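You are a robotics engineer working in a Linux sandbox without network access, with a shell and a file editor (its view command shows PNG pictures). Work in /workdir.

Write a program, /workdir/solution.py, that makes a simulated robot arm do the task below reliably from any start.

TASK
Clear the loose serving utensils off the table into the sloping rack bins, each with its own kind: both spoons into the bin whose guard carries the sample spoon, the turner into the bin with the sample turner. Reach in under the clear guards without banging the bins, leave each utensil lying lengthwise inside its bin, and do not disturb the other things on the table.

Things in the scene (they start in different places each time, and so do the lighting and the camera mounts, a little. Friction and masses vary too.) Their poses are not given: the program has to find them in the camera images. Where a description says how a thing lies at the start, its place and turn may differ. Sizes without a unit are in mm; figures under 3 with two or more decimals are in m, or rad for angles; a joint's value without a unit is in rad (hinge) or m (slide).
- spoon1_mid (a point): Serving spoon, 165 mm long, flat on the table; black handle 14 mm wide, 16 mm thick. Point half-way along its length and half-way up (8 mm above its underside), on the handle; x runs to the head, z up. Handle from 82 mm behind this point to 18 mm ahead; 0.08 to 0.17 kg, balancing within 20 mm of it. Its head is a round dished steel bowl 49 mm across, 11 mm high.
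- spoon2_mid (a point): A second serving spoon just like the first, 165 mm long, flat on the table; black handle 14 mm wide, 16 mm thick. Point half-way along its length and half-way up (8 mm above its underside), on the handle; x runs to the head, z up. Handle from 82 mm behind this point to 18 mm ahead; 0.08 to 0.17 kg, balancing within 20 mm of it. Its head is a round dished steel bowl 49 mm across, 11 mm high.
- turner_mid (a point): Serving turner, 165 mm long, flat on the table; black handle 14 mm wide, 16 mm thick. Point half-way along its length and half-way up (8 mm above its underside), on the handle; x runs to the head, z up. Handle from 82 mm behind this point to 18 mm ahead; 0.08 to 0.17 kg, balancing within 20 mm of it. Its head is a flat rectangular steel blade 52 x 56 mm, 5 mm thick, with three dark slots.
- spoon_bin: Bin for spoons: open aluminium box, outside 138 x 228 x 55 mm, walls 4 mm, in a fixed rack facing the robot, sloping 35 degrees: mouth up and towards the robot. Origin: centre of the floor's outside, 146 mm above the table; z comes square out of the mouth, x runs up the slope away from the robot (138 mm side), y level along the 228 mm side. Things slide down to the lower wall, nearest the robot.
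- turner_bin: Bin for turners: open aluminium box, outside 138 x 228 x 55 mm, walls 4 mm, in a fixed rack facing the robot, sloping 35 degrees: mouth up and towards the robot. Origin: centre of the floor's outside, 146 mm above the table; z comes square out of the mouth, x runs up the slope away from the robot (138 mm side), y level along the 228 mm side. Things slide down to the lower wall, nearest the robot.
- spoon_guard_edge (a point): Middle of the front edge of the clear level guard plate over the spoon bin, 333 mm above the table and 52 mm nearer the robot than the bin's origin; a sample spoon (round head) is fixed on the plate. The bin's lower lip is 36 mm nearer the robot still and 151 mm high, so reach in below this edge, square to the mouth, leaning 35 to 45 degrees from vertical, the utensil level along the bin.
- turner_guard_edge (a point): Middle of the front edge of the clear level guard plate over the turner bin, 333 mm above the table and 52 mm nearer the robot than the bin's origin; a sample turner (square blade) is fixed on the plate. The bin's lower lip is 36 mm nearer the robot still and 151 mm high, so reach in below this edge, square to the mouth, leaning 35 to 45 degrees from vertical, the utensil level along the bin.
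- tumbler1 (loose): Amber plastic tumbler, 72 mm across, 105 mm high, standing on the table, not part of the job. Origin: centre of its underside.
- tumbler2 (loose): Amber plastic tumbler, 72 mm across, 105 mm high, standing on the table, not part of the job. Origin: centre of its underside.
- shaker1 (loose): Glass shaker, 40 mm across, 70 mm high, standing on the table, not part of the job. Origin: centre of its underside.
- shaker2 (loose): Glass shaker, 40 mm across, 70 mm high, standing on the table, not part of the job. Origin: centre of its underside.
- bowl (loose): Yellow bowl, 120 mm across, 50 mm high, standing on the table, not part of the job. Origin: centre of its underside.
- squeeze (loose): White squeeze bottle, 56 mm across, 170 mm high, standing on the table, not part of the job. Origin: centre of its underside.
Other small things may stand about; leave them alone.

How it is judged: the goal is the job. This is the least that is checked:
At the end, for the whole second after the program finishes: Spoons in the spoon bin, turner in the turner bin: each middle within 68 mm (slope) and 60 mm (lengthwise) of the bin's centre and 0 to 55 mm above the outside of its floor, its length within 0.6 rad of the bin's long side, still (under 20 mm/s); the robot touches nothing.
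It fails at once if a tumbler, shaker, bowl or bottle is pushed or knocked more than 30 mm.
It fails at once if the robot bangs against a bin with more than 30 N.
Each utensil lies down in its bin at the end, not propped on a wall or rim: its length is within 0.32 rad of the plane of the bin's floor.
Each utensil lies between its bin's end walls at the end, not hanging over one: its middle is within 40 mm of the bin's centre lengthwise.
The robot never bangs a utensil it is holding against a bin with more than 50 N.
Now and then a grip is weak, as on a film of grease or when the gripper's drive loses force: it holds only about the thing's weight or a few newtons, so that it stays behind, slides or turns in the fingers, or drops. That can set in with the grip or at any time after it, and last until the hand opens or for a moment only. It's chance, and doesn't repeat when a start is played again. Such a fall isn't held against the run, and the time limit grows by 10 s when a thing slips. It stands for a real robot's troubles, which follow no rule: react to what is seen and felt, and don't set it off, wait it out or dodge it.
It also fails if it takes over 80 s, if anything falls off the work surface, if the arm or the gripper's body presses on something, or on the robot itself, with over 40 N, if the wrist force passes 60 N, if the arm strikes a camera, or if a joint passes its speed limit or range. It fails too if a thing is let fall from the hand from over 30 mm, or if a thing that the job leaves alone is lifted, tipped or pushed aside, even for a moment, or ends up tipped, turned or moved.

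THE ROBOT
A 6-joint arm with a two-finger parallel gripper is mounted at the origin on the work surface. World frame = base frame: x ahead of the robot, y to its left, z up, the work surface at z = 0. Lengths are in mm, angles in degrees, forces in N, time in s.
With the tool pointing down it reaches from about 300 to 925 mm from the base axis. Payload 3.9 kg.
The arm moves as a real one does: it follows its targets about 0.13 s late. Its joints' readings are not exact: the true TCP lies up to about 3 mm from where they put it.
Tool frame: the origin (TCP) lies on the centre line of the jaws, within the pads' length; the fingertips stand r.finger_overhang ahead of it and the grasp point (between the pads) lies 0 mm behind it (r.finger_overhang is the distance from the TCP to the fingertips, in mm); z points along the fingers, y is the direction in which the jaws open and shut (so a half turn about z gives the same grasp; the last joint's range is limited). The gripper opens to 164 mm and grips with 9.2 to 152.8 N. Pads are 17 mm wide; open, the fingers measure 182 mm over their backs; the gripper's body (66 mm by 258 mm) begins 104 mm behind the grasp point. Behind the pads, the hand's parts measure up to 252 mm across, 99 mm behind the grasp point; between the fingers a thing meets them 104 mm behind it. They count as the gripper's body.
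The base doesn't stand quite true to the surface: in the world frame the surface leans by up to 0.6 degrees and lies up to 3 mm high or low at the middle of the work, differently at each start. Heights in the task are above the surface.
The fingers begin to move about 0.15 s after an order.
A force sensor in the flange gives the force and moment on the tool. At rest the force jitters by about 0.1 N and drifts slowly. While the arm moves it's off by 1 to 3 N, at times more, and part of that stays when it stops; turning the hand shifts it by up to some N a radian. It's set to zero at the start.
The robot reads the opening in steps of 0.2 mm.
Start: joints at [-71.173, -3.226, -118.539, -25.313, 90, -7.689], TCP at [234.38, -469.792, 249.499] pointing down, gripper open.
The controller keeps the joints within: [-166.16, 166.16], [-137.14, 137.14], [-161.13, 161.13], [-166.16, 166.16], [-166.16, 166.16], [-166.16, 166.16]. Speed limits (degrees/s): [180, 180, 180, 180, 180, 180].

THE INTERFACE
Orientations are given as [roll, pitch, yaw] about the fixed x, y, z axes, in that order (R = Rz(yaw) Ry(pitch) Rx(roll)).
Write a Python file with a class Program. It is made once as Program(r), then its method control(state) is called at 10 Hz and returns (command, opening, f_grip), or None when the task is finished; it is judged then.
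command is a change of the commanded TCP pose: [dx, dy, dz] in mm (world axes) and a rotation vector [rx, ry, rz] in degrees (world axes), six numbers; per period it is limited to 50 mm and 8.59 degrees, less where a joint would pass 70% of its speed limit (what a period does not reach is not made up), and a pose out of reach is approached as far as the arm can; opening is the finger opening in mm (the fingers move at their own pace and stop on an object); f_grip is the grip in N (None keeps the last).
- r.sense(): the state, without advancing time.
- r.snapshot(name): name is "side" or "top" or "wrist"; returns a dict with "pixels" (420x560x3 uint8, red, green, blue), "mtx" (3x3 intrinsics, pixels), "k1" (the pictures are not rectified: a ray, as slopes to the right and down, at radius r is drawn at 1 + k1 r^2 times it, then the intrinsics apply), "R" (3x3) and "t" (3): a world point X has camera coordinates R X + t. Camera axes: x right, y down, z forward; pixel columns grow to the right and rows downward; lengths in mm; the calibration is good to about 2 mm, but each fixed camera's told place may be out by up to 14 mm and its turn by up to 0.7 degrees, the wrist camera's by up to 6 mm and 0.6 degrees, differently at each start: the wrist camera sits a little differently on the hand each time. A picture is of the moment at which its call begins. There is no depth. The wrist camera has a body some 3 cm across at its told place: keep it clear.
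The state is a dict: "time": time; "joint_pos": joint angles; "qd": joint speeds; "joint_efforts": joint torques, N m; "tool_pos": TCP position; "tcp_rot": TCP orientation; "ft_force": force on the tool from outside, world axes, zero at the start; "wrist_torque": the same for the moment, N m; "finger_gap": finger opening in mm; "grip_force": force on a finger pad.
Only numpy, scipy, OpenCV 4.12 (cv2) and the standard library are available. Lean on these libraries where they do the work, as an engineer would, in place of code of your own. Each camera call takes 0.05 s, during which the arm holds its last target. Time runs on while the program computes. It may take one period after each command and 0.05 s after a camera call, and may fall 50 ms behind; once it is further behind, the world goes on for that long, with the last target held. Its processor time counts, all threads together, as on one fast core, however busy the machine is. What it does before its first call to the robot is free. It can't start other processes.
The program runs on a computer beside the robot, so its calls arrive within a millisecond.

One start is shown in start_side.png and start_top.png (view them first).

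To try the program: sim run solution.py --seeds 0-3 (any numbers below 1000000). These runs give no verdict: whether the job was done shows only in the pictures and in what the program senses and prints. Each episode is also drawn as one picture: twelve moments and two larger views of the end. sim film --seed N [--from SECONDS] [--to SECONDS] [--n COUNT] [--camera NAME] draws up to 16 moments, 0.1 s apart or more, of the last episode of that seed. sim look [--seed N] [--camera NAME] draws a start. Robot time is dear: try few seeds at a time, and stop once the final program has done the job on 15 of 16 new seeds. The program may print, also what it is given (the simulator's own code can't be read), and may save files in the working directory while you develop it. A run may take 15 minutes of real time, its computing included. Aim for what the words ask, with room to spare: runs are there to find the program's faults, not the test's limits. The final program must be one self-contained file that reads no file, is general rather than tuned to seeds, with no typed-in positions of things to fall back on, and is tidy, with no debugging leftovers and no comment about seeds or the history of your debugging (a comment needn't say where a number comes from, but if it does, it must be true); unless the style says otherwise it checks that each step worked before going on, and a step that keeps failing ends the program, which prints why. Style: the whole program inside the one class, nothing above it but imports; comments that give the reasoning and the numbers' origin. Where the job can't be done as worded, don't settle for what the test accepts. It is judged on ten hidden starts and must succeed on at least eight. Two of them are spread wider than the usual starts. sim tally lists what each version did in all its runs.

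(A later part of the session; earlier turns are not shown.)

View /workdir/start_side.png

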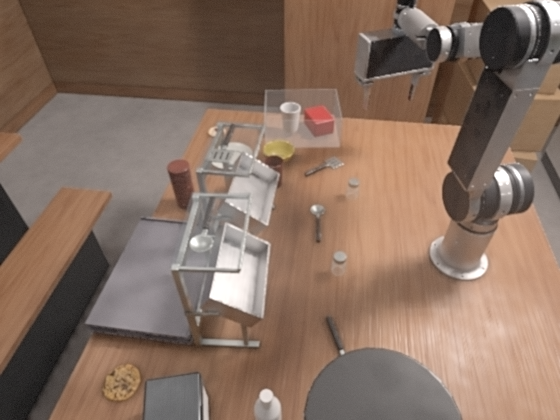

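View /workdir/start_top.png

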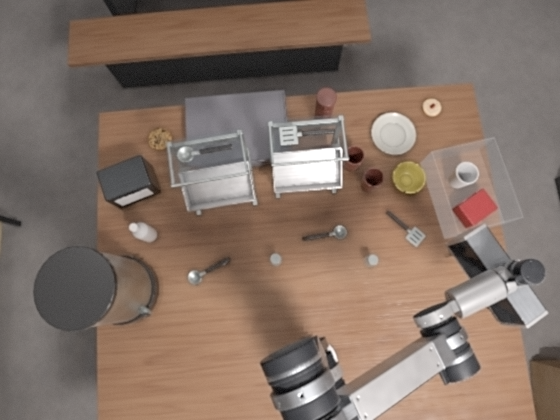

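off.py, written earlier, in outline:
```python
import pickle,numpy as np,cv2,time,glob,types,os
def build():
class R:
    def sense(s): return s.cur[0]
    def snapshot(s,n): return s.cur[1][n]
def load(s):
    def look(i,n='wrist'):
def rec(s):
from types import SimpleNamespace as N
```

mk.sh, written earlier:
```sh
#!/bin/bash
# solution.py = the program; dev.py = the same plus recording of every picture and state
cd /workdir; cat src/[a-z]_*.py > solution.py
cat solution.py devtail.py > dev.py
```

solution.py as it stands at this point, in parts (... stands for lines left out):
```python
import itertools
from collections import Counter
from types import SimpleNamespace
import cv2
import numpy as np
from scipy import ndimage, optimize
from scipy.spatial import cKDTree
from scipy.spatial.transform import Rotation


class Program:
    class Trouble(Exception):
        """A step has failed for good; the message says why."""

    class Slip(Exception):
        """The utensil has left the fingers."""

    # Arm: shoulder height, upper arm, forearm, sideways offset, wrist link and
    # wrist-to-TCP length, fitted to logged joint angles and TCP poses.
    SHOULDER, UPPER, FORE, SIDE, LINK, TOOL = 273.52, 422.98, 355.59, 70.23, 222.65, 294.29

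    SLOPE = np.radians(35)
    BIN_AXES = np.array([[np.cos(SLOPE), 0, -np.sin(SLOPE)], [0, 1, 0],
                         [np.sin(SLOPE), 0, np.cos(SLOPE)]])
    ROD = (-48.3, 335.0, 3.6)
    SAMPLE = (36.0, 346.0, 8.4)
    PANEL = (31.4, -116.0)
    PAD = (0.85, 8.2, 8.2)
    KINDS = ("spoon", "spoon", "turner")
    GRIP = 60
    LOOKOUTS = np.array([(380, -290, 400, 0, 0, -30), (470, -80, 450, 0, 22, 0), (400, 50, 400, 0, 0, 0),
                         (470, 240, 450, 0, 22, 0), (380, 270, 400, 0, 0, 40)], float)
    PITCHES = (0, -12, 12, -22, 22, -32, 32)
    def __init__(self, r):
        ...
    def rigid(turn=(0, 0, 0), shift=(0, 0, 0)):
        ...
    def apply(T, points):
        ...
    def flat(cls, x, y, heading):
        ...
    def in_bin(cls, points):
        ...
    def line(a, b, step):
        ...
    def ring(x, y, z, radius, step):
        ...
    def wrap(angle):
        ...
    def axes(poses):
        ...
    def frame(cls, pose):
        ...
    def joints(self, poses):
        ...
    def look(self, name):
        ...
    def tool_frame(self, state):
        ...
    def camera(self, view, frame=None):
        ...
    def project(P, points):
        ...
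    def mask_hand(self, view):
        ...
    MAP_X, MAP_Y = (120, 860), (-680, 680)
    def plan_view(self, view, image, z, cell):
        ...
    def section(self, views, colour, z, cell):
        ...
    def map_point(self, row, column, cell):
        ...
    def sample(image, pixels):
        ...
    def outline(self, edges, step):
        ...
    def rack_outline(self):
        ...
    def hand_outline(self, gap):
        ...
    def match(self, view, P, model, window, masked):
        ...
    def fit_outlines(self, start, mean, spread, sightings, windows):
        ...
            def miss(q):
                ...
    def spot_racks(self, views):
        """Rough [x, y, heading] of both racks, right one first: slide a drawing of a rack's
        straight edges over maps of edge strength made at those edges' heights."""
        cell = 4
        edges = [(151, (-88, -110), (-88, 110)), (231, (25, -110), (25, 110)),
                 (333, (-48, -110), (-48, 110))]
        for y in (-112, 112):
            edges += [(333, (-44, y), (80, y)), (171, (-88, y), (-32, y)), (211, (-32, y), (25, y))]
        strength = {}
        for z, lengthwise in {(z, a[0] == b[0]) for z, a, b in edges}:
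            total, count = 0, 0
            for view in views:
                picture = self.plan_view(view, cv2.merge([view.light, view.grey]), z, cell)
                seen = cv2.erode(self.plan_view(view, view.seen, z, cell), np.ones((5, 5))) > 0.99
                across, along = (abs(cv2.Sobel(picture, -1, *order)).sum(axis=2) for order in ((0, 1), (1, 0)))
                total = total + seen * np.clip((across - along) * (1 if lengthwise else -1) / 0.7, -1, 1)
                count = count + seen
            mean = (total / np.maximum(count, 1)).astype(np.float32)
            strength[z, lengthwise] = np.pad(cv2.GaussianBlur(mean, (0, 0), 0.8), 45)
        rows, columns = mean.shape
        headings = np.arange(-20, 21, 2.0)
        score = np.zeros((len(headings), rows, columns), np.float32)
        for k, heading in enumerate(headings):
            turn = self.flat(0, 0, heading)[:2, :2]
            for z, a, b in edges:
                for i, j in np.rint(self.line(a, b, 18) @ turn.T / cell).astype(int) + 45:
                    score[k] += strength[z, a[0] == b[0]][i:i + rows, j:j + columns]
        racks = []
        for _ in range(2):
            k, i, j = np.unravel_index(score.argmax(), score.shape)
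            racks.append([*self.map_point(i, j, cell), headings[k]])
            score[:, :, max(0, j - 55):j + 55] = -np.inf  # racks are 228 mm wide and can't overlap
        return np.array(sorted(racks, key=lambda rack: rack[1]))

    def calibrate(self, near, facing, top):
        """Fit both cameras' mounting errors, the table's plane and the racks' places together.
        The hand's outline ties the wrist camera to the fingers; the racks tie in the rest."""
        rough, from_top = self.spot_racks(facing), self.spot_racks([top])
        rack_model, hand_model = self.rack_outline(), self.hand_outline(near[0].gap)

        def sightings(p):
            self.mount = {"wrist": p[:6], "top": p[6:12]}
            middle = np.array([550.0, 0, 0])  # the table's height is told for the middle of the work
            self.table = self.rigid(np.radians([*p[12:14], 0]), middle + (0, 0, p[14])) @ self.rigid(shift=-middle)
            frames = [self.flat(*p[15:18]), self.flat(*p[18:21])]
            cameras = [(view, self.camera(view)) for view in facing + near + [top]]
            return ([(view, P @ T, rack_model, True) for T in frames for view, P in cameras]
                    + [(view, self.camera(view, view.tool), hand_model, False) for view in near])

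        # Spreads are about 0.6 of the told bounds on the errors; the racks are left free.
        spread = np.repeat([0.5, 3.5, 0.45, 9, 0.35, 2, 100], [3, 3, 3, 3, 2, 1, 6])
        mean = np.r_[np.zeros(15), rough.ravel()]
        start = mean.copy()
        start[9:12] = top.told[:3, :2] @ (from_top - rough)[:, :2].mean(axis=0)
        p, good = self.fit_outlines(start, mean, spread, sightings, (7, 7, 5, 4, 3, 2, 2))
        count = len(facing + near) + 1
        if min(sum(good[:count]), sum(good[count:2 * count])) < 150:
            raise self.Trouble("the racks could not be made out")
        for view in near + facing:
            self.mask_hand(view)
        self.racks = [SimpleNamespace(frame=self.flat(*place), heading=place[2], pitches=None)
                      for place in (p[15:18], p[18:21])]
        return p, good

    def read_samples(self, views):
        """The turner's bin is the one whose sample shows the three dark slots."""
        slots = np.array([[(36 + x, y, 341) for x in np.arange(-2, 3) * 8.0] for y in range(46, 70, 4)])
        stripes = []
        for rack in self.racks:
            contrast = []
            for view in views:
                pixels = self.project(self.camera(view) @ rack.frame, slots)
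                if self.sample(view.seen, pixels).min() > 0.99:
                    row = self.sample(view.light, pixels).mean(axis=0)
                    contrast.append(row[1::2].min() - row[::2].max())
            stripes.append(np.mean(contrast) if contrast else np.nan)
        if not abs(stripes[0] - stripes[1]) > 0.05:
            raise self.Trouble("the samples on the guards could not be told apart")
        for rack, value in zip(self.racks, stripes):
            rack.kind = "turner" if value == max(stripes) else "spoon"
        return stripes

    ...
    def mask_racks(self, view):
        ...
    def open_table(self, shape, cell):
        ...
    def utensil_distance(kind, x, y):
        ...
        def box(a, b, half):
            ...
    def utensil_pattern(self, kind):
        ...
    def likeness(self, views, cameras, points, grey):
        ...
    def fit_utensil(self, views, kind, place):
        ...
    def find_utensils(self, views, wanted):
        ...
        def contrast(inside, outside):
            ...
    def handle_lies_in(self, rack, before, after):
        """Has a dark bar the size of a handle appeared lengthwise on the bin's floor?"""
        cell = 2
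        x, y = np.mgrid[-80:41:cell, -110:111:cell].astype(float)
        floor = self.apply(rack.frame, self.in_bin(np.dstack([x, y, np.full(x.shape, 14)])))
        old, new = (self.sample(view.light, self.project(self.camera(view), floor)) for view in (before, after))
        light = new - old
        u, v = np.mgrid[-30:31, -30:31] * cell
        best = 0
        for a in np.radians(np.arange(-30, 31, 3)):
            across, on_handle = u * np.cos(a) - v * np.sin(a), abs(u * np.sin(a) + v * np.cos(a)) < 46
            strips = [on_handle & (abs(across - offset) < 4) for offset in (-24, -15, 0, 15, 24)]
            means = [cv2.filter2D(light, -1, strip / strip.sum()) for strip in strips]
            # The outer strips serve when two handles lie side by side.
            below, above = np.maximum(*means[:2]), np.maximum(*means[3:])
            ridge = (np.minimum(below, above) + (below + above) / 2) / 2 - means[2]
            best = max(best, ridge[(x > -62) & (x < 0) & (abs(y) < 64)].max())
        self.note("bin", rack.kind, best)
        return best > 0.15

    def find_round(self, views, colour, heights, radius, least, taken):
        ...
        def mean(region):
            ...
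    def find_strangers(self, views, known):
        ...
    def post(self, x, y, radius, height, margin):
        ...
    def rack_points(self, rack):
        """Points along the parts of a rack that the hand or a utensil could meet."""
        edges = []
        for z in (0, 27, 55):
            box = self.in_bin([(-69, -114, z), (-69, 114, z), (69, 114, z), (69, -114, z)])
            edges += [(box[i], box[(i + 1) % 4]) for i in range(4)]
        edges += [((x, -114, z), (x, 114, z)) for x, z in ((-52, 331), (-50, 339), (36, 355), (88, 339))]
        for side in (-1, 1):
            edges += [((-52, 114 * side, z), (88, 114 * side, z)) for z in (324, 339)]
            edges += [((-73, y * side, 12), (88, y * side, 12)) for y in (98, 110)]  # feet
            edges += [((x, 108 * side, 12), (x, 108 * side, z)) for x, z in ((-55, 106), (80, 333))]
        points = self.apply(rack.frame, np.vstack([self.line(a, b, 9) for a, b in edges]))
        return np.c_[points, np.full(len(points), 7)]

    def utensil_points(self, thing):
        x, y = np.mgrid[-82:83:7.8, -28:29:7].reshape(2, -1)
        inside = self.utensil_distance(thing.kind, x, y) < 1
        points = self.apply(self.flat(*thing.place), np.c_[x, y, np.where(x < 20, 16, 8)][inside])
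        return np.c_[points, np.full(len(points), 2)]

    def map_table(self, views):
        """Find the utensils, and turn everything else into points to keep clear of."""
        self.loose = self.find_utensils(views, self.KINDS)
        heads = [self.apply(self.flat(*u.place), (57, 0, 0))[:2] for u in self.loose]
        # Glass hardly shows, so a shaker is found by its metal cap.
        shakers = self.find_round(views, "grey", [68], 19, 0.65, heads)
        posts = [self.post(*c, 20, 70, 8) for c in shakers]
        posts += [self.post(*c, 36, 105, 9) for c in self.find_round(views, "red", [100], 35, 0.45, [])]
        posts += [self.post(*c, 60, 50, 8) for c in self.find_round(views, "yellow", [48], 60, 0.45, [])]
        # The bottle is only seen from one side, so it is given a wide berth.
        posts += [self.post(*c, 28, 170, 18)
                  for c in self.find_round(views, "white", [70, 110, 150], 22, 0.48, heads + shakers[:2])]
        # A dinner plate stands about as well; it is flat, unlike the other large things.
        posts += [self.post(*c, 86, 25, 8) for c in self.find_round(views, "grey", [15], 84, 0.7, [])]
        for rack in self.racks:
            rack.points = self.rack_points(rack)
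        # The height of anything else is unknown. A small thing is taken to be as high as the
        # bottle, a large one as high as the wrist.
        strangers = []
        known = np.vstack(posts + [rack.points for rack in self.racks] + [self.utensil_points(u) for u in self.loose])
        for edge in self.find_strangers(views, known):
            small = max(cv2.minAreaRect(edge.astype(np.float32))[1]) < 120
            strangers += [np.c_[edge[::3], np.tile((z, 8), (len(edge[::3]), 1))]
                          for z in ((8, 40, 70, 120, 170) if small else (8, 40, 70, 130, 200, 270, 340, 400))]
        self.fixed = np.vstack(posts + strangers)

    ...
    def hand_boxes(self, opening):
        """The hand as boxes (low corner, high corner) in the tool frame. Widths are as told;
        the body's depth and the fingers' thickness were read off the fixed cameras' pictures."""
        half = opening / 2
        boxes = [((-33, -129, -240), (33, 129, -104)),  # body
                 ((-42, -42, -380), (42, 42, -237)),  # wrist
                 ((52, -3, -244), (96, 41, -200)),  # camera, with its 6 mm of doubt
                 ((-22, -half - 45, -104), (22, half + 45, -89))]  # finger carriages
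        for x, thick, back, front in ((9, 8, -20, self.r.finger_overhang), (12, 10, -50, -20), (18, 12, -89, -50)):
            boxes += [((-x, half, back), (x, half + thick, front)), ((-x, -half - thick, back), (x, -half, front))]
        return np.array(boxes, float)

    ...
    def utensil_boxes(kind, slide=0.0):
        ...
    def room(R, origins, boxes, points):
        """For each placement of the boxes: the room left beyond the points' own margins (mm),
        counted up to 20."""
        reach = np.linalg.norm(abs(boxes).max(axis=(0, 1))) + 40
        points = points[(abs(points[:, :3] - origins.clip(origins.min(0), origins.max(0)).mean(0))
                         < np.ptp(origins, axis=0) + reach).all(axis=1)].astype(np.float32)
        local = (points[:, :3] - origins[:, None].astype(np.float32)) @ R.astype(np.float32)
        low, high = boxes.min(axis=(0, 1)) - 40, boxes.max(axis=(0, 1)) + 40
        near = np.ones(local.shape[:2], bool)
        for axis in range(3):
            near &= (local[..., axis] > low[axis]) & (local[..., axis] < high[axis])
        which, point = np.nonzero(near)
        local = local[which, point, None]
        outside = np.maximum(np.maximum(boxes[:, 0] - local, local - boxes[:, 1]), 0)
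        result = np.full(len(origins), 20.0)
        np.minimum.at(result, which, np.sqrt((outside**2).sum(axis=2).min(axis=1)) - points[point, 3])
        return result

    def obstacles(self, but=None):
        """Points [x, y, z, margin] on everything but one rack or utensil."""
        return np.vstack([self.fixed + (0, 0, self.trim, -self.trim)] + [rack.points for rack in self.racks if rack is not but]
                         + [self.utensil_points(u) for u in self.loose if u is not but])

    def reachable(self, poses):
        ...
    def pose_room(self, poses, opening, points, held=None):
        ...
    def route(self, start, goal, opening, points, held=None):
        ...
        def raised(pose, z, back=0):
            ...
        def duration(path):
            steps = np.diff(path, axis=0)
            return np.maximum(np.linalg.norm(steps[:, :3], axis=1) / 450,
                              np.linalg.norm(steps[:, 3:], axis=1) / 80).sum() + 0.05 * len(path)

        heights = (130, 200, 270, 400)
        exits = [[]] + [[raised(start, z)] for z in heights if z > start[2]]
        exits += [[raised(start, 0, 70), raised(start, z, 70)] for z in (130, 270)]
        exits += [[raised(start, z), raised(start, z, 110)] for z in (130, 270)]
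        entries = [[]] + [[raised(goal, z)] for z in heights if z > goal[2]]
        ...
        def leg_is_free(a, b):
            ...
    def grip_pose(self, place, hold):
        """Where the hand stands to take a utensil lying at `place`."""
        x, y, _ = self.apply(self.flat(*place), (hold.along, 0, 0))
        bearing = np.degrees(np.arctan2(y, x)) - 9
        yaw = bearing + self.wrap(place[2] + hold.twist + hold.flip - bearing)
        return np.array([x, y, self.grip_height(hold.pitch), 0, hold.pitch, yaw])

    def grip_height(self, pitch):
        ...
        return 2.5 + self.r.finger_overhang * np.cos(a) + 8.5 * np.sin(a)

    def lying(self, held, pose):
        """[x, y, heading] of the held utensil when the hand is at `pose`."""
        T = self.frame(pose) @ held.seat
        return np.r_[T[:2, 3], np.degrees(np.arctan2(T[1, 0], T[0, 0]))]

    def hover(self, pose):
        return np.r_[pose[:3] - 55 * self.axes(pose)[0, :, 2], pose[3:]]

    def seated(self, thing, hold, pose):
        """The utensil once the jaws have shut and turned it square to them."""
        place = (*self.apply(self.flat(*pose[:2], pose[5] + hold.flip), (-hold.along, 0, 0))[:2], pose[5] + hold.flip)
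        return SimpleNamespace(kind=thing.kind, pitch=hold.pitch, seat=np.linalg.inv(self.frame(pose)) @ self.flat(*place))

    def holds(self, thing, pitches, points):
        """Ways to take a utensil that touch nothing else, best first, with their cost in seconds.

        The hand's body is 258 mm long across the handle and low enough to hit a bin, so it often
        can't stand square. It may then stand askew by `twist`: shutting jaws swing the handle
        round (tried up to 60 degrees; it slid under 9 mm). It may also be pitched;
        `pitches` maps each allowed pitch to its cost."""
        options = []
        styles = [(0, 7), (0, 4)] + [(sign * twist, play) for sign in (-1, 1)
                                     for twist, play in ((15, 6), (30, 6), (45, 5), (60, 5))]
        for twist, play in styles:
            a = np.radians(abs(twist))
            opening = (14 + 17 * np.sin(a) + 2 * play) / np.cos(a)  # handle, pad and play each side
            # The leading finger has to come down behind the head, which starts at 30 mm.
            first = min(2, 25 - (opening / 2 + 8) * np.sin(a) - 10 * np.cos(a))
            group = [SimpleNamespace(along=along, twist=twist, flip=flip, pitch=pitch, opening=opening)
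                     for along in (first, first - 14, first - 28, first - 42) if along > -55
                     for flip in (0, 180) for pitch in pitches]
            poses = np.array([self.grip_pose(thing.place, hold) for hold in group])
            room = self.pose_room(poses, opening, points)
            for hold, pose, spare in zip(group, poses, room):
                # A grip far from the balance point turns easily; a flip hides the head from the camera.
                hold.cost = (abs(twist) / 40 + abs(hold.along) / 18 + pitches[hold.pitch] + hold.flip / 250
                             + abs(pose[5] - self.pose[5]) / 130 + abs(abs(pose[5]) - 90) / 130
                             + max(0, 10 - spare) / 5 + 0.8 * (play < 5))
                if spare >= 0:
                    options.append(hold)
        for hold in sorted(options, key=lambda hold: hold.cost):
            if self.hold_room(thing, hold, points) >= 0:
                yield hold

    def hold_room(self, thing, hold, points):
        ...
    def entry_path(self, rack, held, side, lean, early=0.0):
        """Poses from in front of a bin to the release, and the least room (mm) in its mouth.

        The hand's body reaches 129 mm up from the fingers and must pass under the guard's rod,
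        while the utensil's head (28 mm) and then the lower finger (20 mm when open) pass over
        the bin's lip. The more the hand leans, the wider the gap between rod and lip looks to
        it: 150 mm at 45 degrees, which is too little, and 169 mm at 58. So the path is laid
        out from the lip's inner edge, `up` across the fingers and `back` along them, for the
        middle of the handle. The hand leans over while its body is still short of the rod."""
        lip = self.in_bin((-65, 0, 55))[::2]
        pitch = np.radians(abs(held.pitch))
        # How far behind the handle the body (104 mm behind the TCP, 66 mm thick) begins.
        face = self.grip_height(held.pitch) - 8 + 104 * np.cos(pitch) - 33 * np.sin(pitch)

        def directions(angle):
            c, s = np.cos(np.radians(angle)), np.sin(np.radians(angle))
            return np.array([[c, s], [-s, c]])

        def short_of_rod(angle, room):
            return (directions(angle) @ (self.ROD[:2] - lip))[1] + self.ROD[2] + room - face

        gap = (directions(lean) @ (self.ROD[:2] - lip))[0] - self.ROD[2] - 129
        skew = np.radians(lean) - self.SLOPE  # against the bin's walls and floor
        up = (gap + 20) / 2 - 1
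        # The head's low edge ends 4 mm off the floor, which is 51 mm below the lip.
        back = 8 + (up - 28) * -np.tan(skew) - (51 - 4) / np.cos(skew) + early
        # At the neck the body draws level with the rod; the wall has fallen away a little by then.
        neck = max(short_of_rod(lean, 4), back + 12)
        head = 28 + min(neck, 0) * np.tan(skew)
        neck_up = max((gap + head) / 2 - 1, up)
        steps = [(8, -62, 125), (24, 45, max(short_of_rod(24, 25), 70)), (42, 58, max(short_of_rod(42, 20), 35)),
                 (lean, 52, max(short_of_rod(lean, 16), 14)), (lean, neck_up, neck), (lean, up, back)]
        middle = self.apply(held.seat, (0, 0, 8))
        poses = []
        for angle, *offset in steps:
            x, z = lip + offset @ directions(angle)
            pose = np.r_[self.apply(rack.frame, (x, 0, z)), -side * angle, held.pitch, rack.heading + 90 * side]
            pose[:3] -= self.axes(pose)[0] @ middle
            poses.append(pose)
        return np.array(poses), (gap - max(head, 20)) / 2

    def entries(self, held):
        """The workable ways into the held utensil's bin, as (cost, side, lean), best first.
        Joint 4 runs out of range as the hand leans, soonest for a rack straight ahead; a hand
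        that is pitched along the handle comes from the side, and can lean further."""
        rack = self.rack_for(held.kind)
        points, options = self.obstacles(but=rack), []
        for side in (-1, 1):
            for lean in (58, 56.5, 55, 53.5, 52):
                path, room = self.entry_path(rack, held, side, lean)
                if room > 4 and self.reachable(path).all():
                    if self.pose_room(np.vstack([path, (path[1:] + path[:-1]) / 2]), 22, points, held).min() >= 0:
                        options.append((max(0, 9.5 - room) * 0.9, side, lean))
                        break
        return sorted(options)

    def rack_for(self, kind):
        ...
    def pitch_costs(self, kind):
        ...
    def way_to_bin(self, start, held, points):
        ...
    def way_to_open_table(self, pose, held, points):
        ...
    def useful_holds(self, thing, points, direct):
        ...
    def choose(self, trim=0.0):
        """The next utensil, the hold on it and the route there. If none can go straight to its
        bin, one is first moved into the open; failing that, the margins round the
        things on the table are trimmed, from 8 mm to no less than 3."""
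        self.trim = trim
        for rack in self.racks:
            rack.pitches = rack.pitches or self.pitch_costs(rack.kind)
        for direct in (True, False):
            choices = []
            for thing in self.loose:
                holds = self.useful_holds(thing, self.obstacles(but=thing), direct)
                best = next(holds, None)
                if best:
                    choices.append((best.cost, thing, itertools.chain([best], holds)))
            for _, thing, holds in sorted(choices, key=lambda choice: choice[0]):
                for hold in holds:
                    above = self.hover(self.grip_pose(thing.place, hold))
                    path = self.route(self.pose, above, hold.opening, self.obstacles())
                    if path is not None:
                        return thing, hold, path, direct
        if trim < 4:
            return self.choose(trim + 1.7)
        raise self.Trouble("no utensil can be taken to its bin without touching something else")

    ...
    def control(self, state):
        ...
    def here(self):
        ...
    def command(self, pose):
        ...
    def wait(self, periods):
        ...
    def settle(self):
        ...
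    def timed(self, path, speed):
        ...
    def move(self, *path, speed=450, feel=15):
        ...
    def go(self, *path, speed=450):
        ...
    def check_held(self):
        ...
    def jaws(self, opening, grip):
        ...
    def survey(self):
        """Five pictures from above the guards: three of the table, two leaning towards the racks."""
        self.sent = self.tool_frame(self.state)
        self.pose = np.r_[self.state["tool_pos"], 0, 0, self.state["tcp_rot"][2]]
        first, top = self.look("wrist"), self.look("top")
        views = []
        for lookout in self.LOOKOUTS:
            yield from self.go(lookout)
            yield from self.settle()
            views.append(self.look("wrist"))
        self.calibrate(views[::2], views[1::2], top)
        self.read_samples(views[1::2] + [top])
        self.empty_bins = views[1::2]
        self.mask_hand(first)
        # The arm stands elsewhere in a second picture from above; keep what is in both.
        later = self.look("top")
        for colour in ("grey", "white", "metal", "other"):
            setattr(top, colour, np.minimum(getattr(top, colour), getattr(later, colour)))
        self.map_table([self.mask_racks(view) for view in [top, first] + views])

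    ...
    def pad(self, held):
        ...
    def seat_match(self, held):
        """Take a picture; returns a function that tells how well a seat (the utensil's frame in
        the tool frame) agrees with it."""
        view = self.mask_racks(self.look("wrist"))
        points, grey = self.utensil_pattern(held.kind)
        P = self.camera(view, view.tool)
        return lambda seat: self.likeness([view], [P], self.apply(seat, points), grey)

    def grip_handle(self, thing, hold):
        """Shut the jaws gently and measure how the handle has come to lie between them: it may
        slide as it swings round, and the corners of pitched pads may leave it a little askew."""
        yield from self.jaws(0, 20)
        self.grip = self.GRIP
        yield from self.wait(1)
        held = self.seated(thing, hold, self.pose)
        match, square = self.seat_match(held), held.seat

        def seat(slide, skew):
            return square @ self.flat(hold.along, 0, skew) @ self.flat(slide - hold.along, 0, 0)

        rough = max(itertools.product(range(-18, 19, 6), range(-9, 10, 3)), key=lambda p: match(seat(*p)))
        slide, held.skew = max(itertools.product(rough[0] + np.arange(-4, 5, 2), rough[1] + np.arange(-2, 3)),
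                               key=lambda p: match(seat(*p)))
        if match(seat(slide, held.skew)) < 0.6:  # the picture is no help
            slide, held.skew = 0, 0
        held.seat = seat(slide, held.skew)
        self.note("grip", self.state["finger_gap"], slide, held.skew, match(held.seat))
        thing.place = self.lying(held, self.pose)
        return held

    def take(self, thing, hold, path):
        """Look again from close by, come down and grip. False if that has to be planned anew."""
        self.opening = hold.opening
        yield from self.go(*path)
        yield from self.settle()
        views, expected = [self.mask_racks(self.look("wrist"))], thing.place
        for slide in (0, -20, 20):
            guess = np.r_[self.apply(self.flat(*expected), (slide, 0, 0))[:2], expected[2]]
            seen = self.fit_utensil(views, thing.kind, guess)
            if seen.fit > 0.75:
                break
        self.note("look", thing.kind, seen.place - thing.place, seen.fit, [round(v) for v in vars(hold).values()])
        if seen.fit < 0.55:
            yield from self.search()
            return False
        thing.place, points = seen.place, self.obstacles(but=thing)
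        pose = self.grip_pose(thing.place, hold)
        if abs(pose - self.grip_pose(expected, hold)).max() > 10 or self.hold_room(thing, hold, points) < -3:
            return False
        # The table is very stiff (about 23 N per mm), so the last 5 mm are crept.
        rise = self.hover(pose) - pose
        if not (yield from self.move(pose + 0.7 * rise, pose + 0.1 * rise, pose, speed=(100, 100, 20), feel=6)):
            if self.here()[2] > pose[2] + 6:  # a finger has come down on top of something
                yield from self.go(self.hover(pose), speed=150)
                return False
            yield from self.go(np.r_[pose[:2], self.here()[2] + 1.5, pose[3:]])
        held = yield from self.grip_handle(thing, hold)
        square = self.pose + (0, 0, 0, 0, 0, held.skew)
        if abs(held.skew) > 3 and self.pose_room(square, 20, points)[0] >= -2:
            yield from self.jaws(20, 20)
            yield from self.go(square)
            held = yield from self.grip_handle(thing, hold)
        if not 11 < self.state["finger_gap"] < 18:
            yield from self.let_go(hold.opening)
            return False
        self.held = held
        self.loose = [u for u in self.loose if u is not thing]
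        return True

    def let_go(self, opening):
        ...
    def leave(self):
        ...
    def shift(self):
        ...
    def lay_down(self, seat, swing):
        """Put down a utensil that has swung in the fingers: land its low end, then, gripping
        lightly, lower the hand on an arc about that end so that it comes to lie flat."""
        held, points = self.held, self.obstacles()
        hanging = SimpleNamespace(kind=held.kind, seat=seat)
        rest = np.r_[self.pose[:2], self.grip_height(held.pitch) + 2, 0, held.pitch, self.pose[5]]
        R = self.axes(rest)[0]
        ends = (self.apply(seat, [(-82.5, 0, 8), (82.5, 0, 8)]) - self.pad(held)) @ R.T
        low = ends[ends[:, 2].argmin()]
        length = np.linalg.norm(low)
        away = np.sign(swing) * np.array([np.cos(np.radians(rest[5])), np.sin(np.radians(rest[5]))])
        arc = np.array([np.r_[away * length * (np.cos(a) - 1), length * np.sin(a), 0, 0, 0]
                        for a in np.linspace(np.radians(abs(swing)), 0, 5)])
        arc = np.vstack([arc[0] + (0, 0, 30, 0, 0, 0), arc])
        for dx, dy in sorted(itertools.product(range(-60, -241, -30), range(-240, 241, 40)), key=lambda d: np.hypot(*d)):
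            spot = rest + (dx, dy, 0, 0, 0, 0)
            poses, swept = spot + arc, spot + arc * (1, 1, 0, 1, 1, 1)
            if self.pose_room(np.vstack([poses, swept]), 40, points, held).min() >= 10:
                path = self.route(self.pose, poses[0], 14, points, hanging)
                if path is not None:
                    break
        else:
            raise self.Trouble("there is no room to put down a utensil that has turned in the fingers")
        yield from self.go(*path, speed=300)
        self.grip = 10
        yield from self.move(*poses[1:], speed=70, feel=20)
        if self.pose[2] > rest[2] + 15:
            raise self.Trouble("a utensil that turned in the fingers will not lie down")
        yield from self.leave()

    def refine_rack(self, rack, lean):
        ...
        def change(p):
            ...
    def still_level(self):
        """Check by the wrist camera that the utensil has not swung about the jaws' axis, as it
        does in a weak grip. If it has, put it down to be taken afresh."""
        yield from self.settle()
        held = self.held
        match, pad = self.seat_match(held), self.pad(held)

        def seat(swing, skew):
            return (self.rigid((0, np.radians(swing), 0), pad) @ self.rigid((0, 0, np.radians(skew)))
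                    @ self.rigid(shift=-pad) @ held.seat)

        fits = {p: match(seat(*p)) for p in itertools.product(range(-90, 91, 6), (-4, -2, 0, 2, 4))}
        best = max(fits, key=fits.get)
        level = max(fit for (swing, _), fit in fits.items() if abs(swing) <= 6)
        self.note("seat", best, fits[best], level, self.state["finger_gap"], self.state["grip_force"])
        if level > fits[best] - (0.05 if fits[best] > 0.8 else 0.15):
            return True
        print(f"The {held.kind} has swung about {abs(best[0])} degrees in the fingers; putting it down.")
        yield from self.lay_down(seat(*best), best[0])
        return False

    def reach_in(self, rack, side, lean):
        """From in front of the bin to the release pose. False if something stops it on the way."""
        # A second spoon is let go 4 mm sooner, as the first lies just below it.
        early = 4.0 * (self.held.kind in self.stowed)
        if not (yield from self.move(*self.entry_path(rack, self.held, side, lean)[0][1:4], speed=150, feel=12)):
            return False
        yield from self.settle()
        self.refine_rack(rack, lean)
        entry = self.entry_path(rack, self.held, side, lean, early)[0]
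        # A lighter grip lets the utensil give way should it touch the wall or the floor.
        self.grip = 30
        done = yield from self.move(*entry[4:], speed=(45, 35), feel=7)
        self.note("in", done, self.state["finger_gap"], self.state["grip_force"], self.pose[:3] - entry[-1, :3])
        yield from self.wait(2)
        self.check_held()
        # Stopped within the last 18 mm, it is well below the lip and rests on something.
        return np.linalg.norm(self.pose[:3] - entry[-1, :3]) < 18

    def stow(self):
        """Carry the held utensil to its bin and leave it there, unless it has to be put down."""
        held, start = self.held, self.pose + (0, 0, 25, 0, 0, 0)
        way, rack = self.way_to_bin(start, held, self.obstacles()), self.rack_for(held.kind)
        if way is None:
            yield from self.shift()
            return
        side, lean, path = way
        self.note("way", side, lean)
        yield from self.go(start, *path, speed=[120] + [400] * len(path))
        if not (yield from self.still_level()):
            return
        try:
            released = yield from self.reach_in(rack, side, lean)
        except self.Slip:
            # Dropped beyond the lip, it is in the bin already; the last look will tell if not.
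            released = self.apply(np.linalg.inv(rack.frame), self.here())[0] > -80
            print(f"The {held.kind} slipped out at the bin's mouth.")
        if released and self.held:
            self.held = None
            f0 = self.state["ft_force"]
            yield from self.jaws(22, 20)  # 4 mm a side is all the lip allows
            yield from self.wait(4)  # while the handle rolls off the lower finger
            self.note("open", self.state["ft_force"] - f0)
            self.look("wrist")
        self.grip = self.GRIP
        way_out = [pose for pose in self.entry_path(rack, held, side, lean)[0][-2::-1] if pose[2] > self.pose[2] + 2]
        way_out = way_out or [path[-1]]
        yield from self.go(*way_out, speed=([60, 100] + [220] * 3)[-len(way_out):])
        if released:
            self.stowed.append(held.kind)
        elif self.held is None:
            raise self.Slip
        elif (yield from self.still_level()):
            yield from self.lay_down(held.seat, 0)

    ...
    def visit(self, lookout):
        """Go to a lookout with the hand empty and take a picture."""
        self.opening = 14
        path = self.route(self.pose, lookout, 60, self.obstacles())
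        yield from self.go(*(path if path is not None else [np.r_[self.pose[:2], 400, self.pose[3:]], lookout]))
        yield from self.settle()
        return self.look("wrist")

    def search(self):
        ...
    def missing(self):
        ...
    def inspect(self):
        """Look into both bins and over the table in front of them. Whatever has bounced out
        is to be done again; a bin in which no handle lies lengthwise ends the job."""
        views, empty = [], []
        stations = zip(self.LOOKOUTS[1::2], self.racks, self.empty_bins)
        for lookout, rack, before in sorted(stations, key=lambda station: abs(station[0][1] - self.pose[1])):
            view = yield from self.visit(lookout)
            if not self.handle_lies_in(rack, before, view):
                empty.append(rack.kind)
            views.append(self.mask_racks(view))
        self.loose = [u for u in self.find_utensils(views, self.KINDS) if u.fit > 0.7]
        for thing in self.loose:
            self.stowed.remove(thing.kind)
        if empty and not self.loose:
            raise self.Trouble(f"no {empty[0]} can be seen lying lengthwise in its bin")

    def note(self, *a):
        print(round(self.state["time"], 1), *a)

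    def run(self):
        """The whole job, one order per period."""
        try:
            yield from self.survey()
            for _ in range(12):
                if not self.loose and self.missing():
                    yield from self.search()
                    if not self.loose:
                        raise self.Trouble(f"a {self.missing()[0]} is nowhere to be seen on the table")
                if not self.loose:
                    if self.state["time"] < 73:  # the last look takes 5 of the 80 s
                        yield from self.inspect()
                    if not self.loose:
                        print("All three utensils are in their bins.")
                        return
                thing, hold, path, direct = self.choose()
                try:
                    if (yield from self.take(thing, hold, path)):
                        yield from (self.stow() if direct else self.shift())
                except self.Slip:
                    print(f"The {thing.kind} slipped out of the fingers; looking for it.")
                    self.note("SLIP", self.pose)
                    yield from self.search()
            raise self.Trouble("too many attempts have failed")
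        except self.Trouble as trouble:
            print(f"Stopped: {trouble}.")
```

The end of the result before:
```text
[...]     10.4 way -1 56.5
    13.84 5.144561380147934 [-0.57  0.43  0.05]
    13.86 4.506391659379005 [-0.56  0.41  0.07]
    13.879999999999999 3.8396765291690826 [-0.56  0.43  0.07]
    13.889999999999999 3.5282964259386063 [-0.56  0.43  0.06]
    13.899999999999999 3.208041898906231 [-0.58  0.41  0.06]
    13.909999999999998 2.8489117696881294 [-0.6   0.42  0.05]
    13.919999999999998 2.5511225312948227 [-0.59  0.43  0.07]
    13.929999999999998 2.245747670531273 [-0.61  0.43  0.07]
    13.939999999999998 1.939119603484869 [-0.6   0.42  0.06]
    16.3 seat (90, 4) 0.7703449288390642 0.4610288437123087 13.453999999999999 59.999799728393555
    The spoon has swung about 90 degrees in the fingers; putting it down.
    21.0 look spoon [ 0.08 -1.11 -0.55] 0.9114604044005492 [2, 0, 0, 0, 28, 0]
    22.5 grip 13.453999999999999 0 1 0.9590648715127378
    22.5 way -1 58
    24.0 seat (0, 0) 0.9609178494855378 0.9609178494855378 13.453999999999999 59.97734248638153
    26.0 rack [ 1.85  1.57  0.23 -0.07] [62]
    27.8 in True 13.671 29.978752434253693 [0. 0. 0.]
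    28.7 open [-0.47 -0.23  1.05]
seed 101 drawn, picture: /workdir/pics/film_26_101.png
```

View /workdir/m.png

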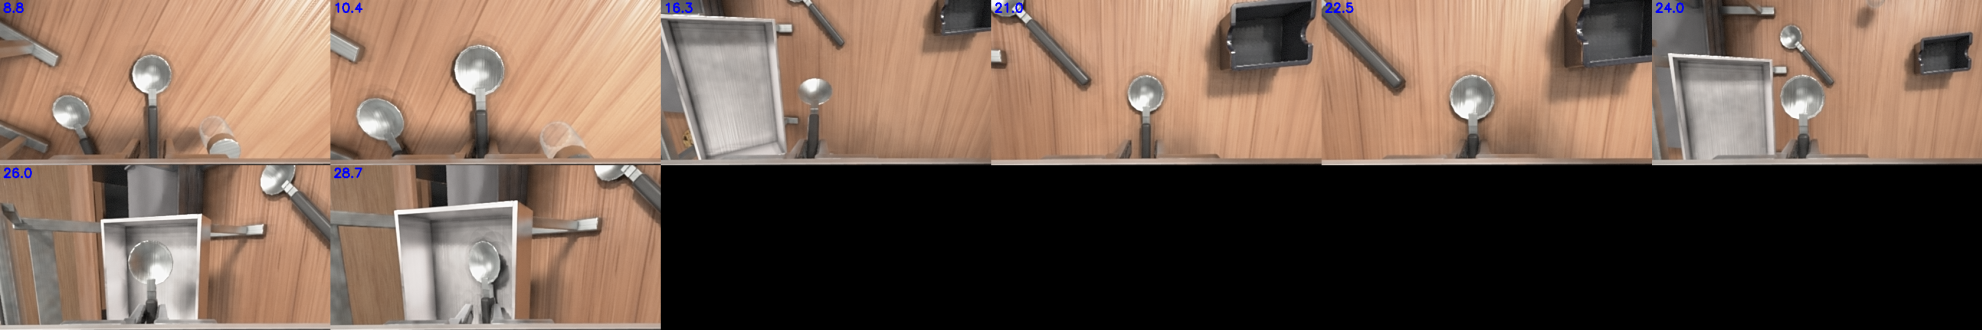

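```bash
cd /workdir && cp data/run101.pkl data/run9101.pkl; cat > t21.py <<'E'
from off import *
p,v=replay(9101,16.3);v=p.mask_racks(v);P=p.camera(v,v.tool);pts,grey=p.utensil_pattern('spoon')
hold=N(along=-26,flip=0,pitch=-12);pose=np.array([400,0,p.grip_height(-12),0,-12,0]);held=p.seated(N(kind='spoon'),hold,pose);pad=p.pad(held)
def seat(sw,sk,sl=0): return p.rigid((0,np.radians(sw),0),pad)@p.rigid((0,0,np.radians(sk)))@p.rigid(shift=-pad)@held.seat@p.rigid(shift=(sl,0,0))
for sw in range(-90,91,10):
    print(sw,np.array([max(p.likeness([v],[P],p.apply(seat(sw,sk,sl),pts),grey) for sk in (-4,-2,0,2,4)) for sl in (-10,0,10,20,30)]),(p.sample(v.seen,p.project(P,p.apply(seat(sw,0),pts)))).mean().round(2))
ims=[]
for sw in (-70,-50,90):
    im=v.rgb.copy()
    for q in p.project(P,p.apply(seat(sw,0),pts[abs(grey-.5)<.3])): cv2.circle(im,tuple(q.astype(int).tolist()),1,(0,255,0),-1)
    ims.append(im)
cv2.imwrite('m.png',np.hstack(ims)[...,::-1])
E
python3 t21.py
```

View /workdir/m.png

```text
-90 [0.32 0.37 0.46 0.56 0.57] 0.57
-80 [0.37 0.42 0.46 0.5  0.52] 0.59
-70 [0.37 0.43 0.52 0.59 0.56] 0.61
-60 [0.4  0.68 0.68 0.41 0.35] 0.62
-50 [0.78 0.57 0.39 0.32 0.28] 0.62
-40 [0.64 0.43 0.33 0.28 0.26] 0.62
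-30 [0.59 0.38 0.3  0.26 0.28] 0.62
-20 [0.56 0.37 0.29 0.26 0.31] 0.62
-10 [0.56 0.38 0.28 0.24 0.31] 0.62
0 [0.58 0.42 0.3  0.28 0.34] 0.61
10 [0.51 0.51 0.35 0.27 0.35] 0.58
20 [0.48 0.55 0.47 0.28 0.32] 0.55
30 [0.47 0.51 0.53 0.51 0.33] 0.5
40 [0.4  0.39 0.48 0.53 0.56] 0.44
50 [0.36 0.46 0.53 0.54 0.46] 0.33
60 [0.6  0.64 0.7  0.61 0.64] 0.19
70 [0.2 0.  0.  0.  0. ] 0.08
80 [0.79 0.76 0.7  0.   0.  ] 0.16
90 [0.82 0.8  0.75 0.71 0.  ] 0.22
```

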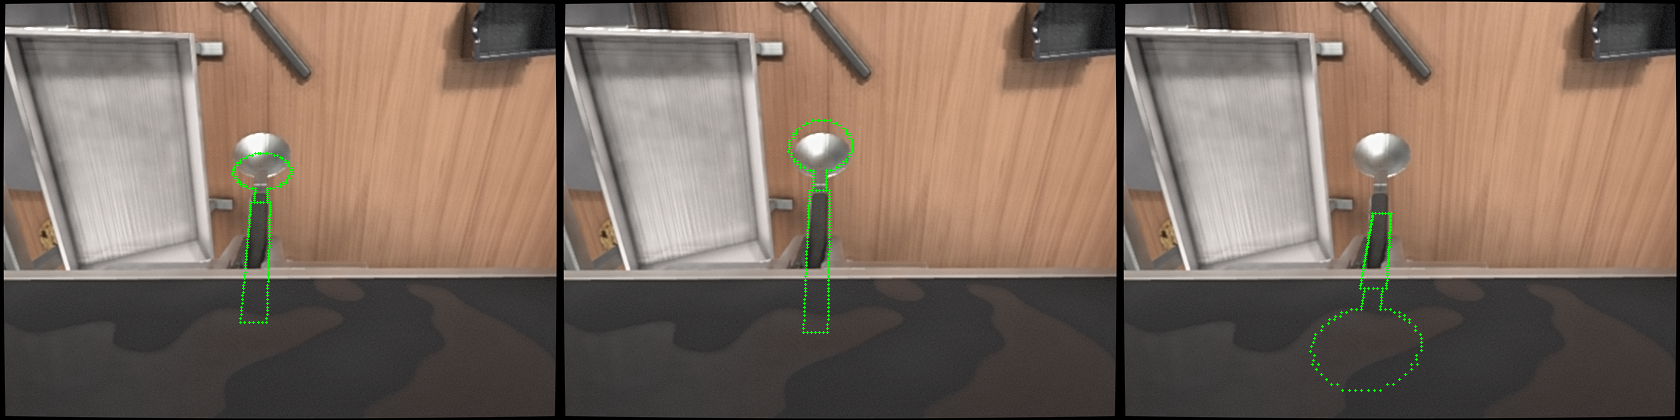

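```bash
cd /workdir && cp -r src src_v11 && cat > src/a_head.py <<'E'
import itertools
from collections import Counter
from types import SimpleNamespace

import cv2
import numpy as np
from scipy import ndimage, optimize
from scipy.spatial import cKDTree
from scipy.spatial.transform import Rotation


class Program:
    """Clears two spoons and a turner off the table into their sloping bins.

    1. Survey: the wrist and top cameras find the racks, the samples, the utensils and whatever
       must not be touched. The same pictures correct the cameras' mounts and the table's plane.
    2. For each utensil: plan a hold and a path that keep clear of everything, look again from
       close by, grip the handle, check by camera how it sits, reach in under the guard, and let
       go 4 mm off the bin's floor. One that slips is looked for; one that swings is put down
       and taken afresh.
    3. Look into the bins and over the table.

    The hand leans 52 to 58 degrees in a bin, not the 35 to 45 asked for: at 45 its body and
    lower finger all but fill the gap between the guard and the bin's lip (see entry_path).

    Lengths are in mm and angles in degrees unless noted. Poses are [x, y, z, roll, pitch, yaw]
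    in the table's frame: the world frame, corrected for the table's lean and height. Steps are
    generators that yield one order per control period.
    """

    class Trouble(Exception):
        """A step has failed for good; the message says why."""

    class Slip(Exception):
        """The utensil has left the fingers."""

    # Arm: shoulder height, upper arm, forearm, sideways offset, wrist link and
    # wrist-to-TCP length, fitted to logged joint angles and TCP poses.
    SHOULDER, UPPER, FORE, SIDE, LINK, TOOL = 273.52, 422.98, 355.59, 70.23, 222.65, 294.29

    # The bins' slope, as told, and their axes in a level frame.
    SLOPE = np.radians(35)
    BIN_AXES = np.array([[np.cos(SLOPE), 0, -np.sin(SLOPE)], [0, 1, 0],
                         [np.sin(SLOPE), 0, np.cos(SLOPE)]])

    # Shapes that the task does not give, fitted to pictures. On a rack: x, z and radius of the
    # rod along the guard's front edge and of the sample's handle. On the hand: x and z of the
    # black panel's edge; a pad's dark edge beyond the half opening, and its x at both ends.
    ROD = (-48.3, 335.0, 3.6)
    SAMPLE = (36.0, 346.0, 8.4)
    PANEL = (31.4, -116.0)
    PAD = (0.85, 8.2, 8.2)

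    KINDS = ("spoon", "spoon", "turner")
    # Newtons. A handle held 26 mm off its middle was measured to stay level down to 7 N.
    GRIP = 60
    # Camera stations, high enough for the fingers to clear the samples (355 mm). Those with
    # a pitch look under the guards, right and left; the others cover the table in reach.
    LOOKOUTS = np.array([(380, -290, 400, 0, 0, -30), (470, -80, 450, 0, 22, 0),
                         (400, 50, 400, 0, 0, 0), (470, 240, 450, 0, 22, 0),
                         (380, 270, 400, 0, 0, 40)], float)
    # Tilts of the hand along the handle that the planner may pick from (see entries).
    PITCHES = (0, -12, 12, -22, 22, -32, 32)

    def __init__(self, r):
        cv2.setNumThreads(1)  # all threads' time is counted
        self.r = r
        self.lens = {}  # undistortion maps
        self.mount = {"wrist": np.zeros(6), "top": np.zeros(6)}  # errors of turn and place
        self.table = np.eye(4)
        self.racks, self.empty_bins = [], []  # right one first; pictures of them at the start
        self.fixed, self.trim = None, 0.0  # things to leave alone; mm taken off their margins
        self.loose, self.held, self.stowed = [], None, []
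        self.state = self.pose = self.sent = None  # last reading; target as pose and as sent
        self.opening, self.grip = 164.0, 30.0
        self.steps = self.run()

E
python3 - <<'E'
import re
def edit(f,*pairs):
    s=open(f).read()
    for a,b in pairs:
        assert s.count(a)==1,(f,a,s.count(a))
        s=s.replace(a,b)
    open(f,'w').write(s)
edit('src/c_see.py',
 ("p, good = self.fit_outlines(start","p, good = self.fit_outlines(start"),
 ("        return p, good\n\n    def read","\n    def read"),
 ("        return stripes\n",""),
 ('''        """The turner's bin is the one whose sample shows the three dark slots."""
''','''        """The turner's bin is the one whose sample shows the three dark slots: five lines
        8 mm apart along the sample's head are then dark and bright by turns."""
'''),
 ('''        cell = 4
        edges = [(151,''','''        cell = 4
        # Height and ends of the bin's lip and far rim, the guard's front, and then their sides.
        edges = [(151,'''))
edit('src/d_find.py',
 ('        self.note("bin", rack.kind, best)\n',''),
 ("        return best > 0.15","        return best > 0.15  # in log brightness; handles in bins were measured at 0.25 to 0.8"),
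 ('''        """Points along the parts of a rack that the hand or a utensil could meet."""''','''        """Points along the parts of a rack that the hand or a utensil could meet, to be kept
        7 mm from. The bin and the guard's front are as told; the rest is read off pictures."""'''),
 ("# A dinner plate stands about as well; it is flat, unlike the other large things.","# A large, round, grey thing at table level is a dinner plate, which is flat."),
 ('''        known = np.vstack(posts + [rack.points for rack in self.racks] + [self.utensil_points(u) for u in self.loose])''','''        known = np.vstack(posts + [rack.points for rack in self.racks]
                          + [self.utensil_points(u) for u in self.loose])'''),
 ('''            strangers += [np.c_[edge[::3], np.tile((z, 8), (len(edge[::3]), 1))]
                          for z in ((8, 40, 70, 120, 170) if small else (8, 40, 70, 130, 200, 270, 340, 400))]''','''            heights = (8, 40, 70, 120, 170) if small else (8, 40, 70, 130, 200, 270, 340, 400)
            strangers += [np.c_[edge[::3], np.tile((z, 8), (len(edge[::3]), 1))] for z in heights]'''),
 ('''        old, new = (self.sample(view.light, self.project(self.camera(view), floor)) for view in (before, after))
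        light = new - old
''','''        old, new = (self.sample(view.light, self.project(self.camera(view), floor))
                    for view in (before, after))
        light = new - old
'''),
 ('''    def utensil_points(self, thing):
''','''    def utensil_points(self, thing):
        """Points on top of a loose utensil; 2 mm is room enough, as brushing one does no harm."""
'''))
edit('src/e_plan.py',
 ('''        for x, thick, back, front in ((9, 8, -20, self.r.finger_overhang), (12, 10, -50, -20), (18, 12, -89, -50)):
            boxes += [((-x, half, back), (x, half + thick, front)), ((-x, -half - thick, back), (x, -half, front))]''','''        finger = (9, 8, -20, self.r.finger_overhang), (12, 10, -50, -20), (18, 12, -89, -50)
        for x, thick, back, front in finger:
            boxes += [((-x, half, back), (x, half + thick, front)),
                      ((-x, -half - thick, back), (x, -half, front))]'''),
 ('''        points = points[(abs(points[:, :3] - origins.clip(origins.min(0), origins.max(0)).mean(0))
                         < np.ptp(origins, axis=0) + reach).all(axis=1)].astype(np.float32)''','''        around = abs(points[:, :3] - origins.mean(axis=0)) < np.ptp(origins, axis=0) + reach
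        points = points[around.all(axis=1)].astype(np.float32)'''),
 ('''        return np.vstack([self.fixed + (0, 0, self.trim, -self.trim)] + [rack.points for rack in self.racks if rack is not but]
''','''        return np.vstack([self.fixed + (0, 0, self.trim, -self.trim)]  # trimmed at the sides only
                         + [rack.points for rack in self.racks if rack is not but]
'''),
 ('''            steps = np.diff(path, axis=0)
            return np.maximum(np.linalg.norm(steps[:, :3], axis=1) / 450,
                              np.linalg.norm(steps[:, 3:], axis=1) / 80).sum() + 0.05 * len(path)
''','''            steps = np.diff(path, axis=0)
            seconds = np.maximum(np.linalg.norm(steps[:, :3], axis=1) / 450,
                                 np.linalg.norm(steps[:, 3:], axis=1) / 80).sum() + 0.05 * len(path)
            if held:
                # Should it swing, a utensil hangs some 110 mm down: better carry it high.
                low = np.minimum(path[1:, 2], path[:-1, 2]) < 200
                seconds += np.linalg.norm(steps[low, :2], axis=1).sum() / 150
            return seconds
'''),
 ('''        bearing = np.degrees(np.arctan2(y, x)) - 9
''','''        bearing = np.degrees(np.arctan2(y, x)) - 9  # about the yaw at which joint 6 is centred
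'''),
 ('''    def hover(self, pose):
''','''    def hover(self, pose):
        """The pose 55 mm back along the fingers."""
'''),
 ('''        place = (*self.apply(self.flat(*pose[:2], pose[5] + hold.flip), (-hold.along, 0, 0))[:2], pose[5] + hold.flip)
        return SimpleNamespace(kind=thing.kind, pitch=hold.pitch, seat=np.linalg.inv(self.frame(pose)) @ self.flat(*place))''','''        lies = self.flat(*pose[:2], pose[5] + hold.flip) @ self.flat(-hold.along, 0, 0)
        return SimpleNamespace(kind=thing.kind, pitch=hold.pitch, seat=np.linalg.inv(self.frame(pose)) @ lies)'''),
 ('''round (tried up to 60 degrees; it slid under 9 mm). It may also be pitched;
        `pitches` maps each allowed pitch to its cost."""''','''round, with about 10 mm of slide at 60 degrees. It may also be pitched; `pitches` maps
        each allowed pitch to its cost. `along` is the grip's place ahead of the utensil's
        middle, and `flip` a half turn of the hand."""'''),
 ('''        steps = [(8, -62, 125), (24, 45, max(short_of_rod(24, 25), 70)), (42, 58, max(short_of_rod(42, 20), 35)),
                 (lean, 52, max(short_of_rod(lean, 16), 14)), (lean, neck_up, neck), (lean, up, back)]''','''        steps = [(8, -62, 125), (24, 45, max(short_of_rod(24, 25), 70)),  # lean, up, back
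                 (42, 58, max(short_of_rod(42, 20), 35)), (lean, 52, max(short_of_rod(lean, 16), 14)),
                 (lean, neck_up, neck), (lean, up, back)]'''),
 ('''            pose = np.r_[self.apply(rack.frame, (x, 0, z)), -side * angle, held.pitch, rack.heading + 90 * side]''','''            pose = np.r_[self.apply(rack.frame, (x, 0, z)),
                         -side * angle, held.pitch, rack.heading + 90 * side]'''),
 ('''                if room > 4 and self.reachable(path).all():
                    if self.pose_room(np.vstack([path, (path[1:] + path[:-1]) / 2]), 22, points, held).min() >= 0:
                        options.append((max(0, 9.5 - room) * 0.9, side, lean))
                        break''','''                if room > 4 and self.reachable(path).all():
                    poses = np.vstack([path, (path[1:] + path[:-1]) / 2])
                    if self.pose_room(poses, 22, points, held).min() >= 0:
                        options.append((max(0, 9.5 - room) * 0.9, side, lean))
                        break'''),
 ('''bin, one is first moved into the open; failing that, the margins round the
        things on the table are trimmed, from 8 mm to no less than 3."""''','''bin, one is first moved into the open; failing that, the margins round the things on
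        the table (8 mm or more) are trimmed in steps, by 5 mm at most."""'''))
f='src/g_task.py'
s=open(f).read()
s=re.sub(r' *self\.note\(.*\n','',s)
s=s.replace('''    def note(self, *a):
        print(round(self.state["time"], 1), *a)

''','')
open(f,'w').write(s)
edit(f,
 ('            f0 = self.state["ft_force"]\n',''),
 ('            self.look("wrist")\n',''),
 ("done = yield from self.move(*entry[4:]","yield from self.move(*entry[4:]"),
 ('''        """Take a picture; returns a function that tells how well a seat (the utensil's frame in
        the tool frame) agrees with it."""''','''        """Take a picture. Returns two functions of a seat (the utensil's frame in the tool
        frame): how well it agrees with the picture, and what share of it would be in sight."""'''),
 ('''        return lambda seat: self.likeness([view], [P], self.apply(seat, points), grey)''','''        return (lambda seat: self.likeness([view], [P], self.apply(seat, points), grey),
                lambda seat: self.sample(view.seen, self.project(P @ seat, points)).mean())'''),
 ("match, square = self.seat_match(held), held.seat","match, square = self.seat_match(held)[0], held.seat"),
 ('''        slide, held.skew = max(itertools.product(rough[0] + np.arange(-4, 5, 2), rough[1] + np.arange(-2, 3)),
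                               key=lambda p: match(seat(*p)))''','''        fine = itertools.product(rough[0] + np.arange(-4, 5, 2), rough[1] + np.arange(-2, 3))
        slide, held.skew = max(fine, key=lambda p: match(seat(*p)))'''),
 ('''        if abs(pose - self.grip_pose(expected, hold)).max() > 10 or self.hold_room(thing, hold, points) < -3:''','''        moved = abs(pose - self.grip_pose(expected, hold)).max()
        if moved > 10 or self.hold_room(thing, hold, points) < -3:'''),
 ('''        if not (yield from self.move(pose + 0.7 * rise, pose + 0.1 * rise, pose, speed=(100, 100, 20), feel=6)):''','''        down = pose + 0.7 * rise, pose + 0.1 * rise, pose
        if not (yield from self.move(*down, speed=(100, 100, 20), feel=6)):'''),
 ('''        if not 11 < self.state["finger_gap"] < 18:
''','''        # A good grip is as wide as the handle (14 mm) and firm.
        if not 11 < self.state["finger_gap"] < 18 or self.state["grip_force"] < 12:
            print(f"The grip on the {thing.kind} is not good; trying again.")
'''),
 ('''        for dx, dy in sorted(itertools.product(range(-60, -241, -30), range(-240, 241, 40)), key=lambda d: np.hypot(*d)):''','''        offsets = itertools.product(range(-60, -241, -30), range(-240, 241, 40))
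        for dx, dy in sorted(offsets, key=lambda offset: np.hypot(*offset)):'''),
 ("match, pad = self.seat_match(held), self.pad(held)","(match, in_sight), pad = self.seat_match(held), self.pad(held)"),
 ('''        fits = {p: match(seat(*p)) for p in itertools.product(range(-90, 91, 6), (-4, -2, 0, 2, 4))}
        best = max(fits, key=fits.get)
''','''        fits = {p: match(seat(*p)) for p in itertools.product(range(-90, 91, 6), (-4, -2, 0, 2, 4))}
        # A seat that shows only a stub of handle fits too easily, so it counts for less.
        share = {swing: in_sight(seat(swing, 0)) for swing in range(-90, 91, 6)}
        best = max(fits, key=lambda p: fits[p] * min(share[p[0]] / share[0], 1) ** 0.3)
'''),
 ('''        if not (yield from self.move(*self.entry_path(rack, self.held, side, lean)[0][1:4], speed=150, feel=12)):''','''        mouth = self.entry_path(rack, self.held, side, lean)[0][1:4]
        if not (yield from self.move(*mouth, speed=150, feel=12)):'''),
 ('''        way_out = [pose for pose in self.entry_path(rack, held, side, lean)[0][-2::-1] if pose[2] > self.pose[2] + 2]
        way_out = way_out or [path[-1]]''','''        entry = self.entry_path(rack, held, side, lean)[0]
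        way_out = [pose for pose in entry[-2::-1] if pose[2] > self.pose[2] + 2] or [path[-1]]'''),
 ('''        yield from self.go(*(path if path is not None else [np.r_[self.pose[:2], 400, self.pose[3:]], lookout]))
''','''        if path is None:  # too near something to plan from: straight up, then across
            path = [np.r_[self.pose[:2], 400, self.pose[3:]], lookout]
        yield from self.go(*path)
'''),
 ('''        for lookout, rack, before in sorted(stations, key=lambda station: abs(station[0][1] - self.pose[1])):''','''        for lookout, rack, before in sorted(stations, key=lambda s: abs(s[0][1] - self.pose[1])):'''),
 ('''            for _ in range(12):
''','''            for _ in range(12):  # three utensils, and up to nine retries
'''),
)
E
./mk.sh; awk 'length>112{print FILENAME": "FNR": "length}' src/*; python3 -m pyflakes solution.py 2>&1 | head; grep -n "note\|seed" solution.py
cat > t22.py <<'E'
from off import *
import itertools
p,v=replay(9101,16.3)
hold=N(along=-26,flip=0,pitch=-12);pose=np.array([400,0,p.grip_height(-12),0,-12,0]);p.held=p.seated(N(kind='spoon'),hold,pose)
p.settle=lambda:iter(());p.lay_down=lambda s,w:iter([w]);print(list(p.still_level()))
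E
python3 t22.py
```

```text
src/c_see.py: 237: 115
26:    Lengths are in mm and angles in degrees unless noted. Poses are [x, y, z, roll, pitch, yaw]
The spoon has swung about 54 degrees in the fingers; putting it down.
[-54]
```

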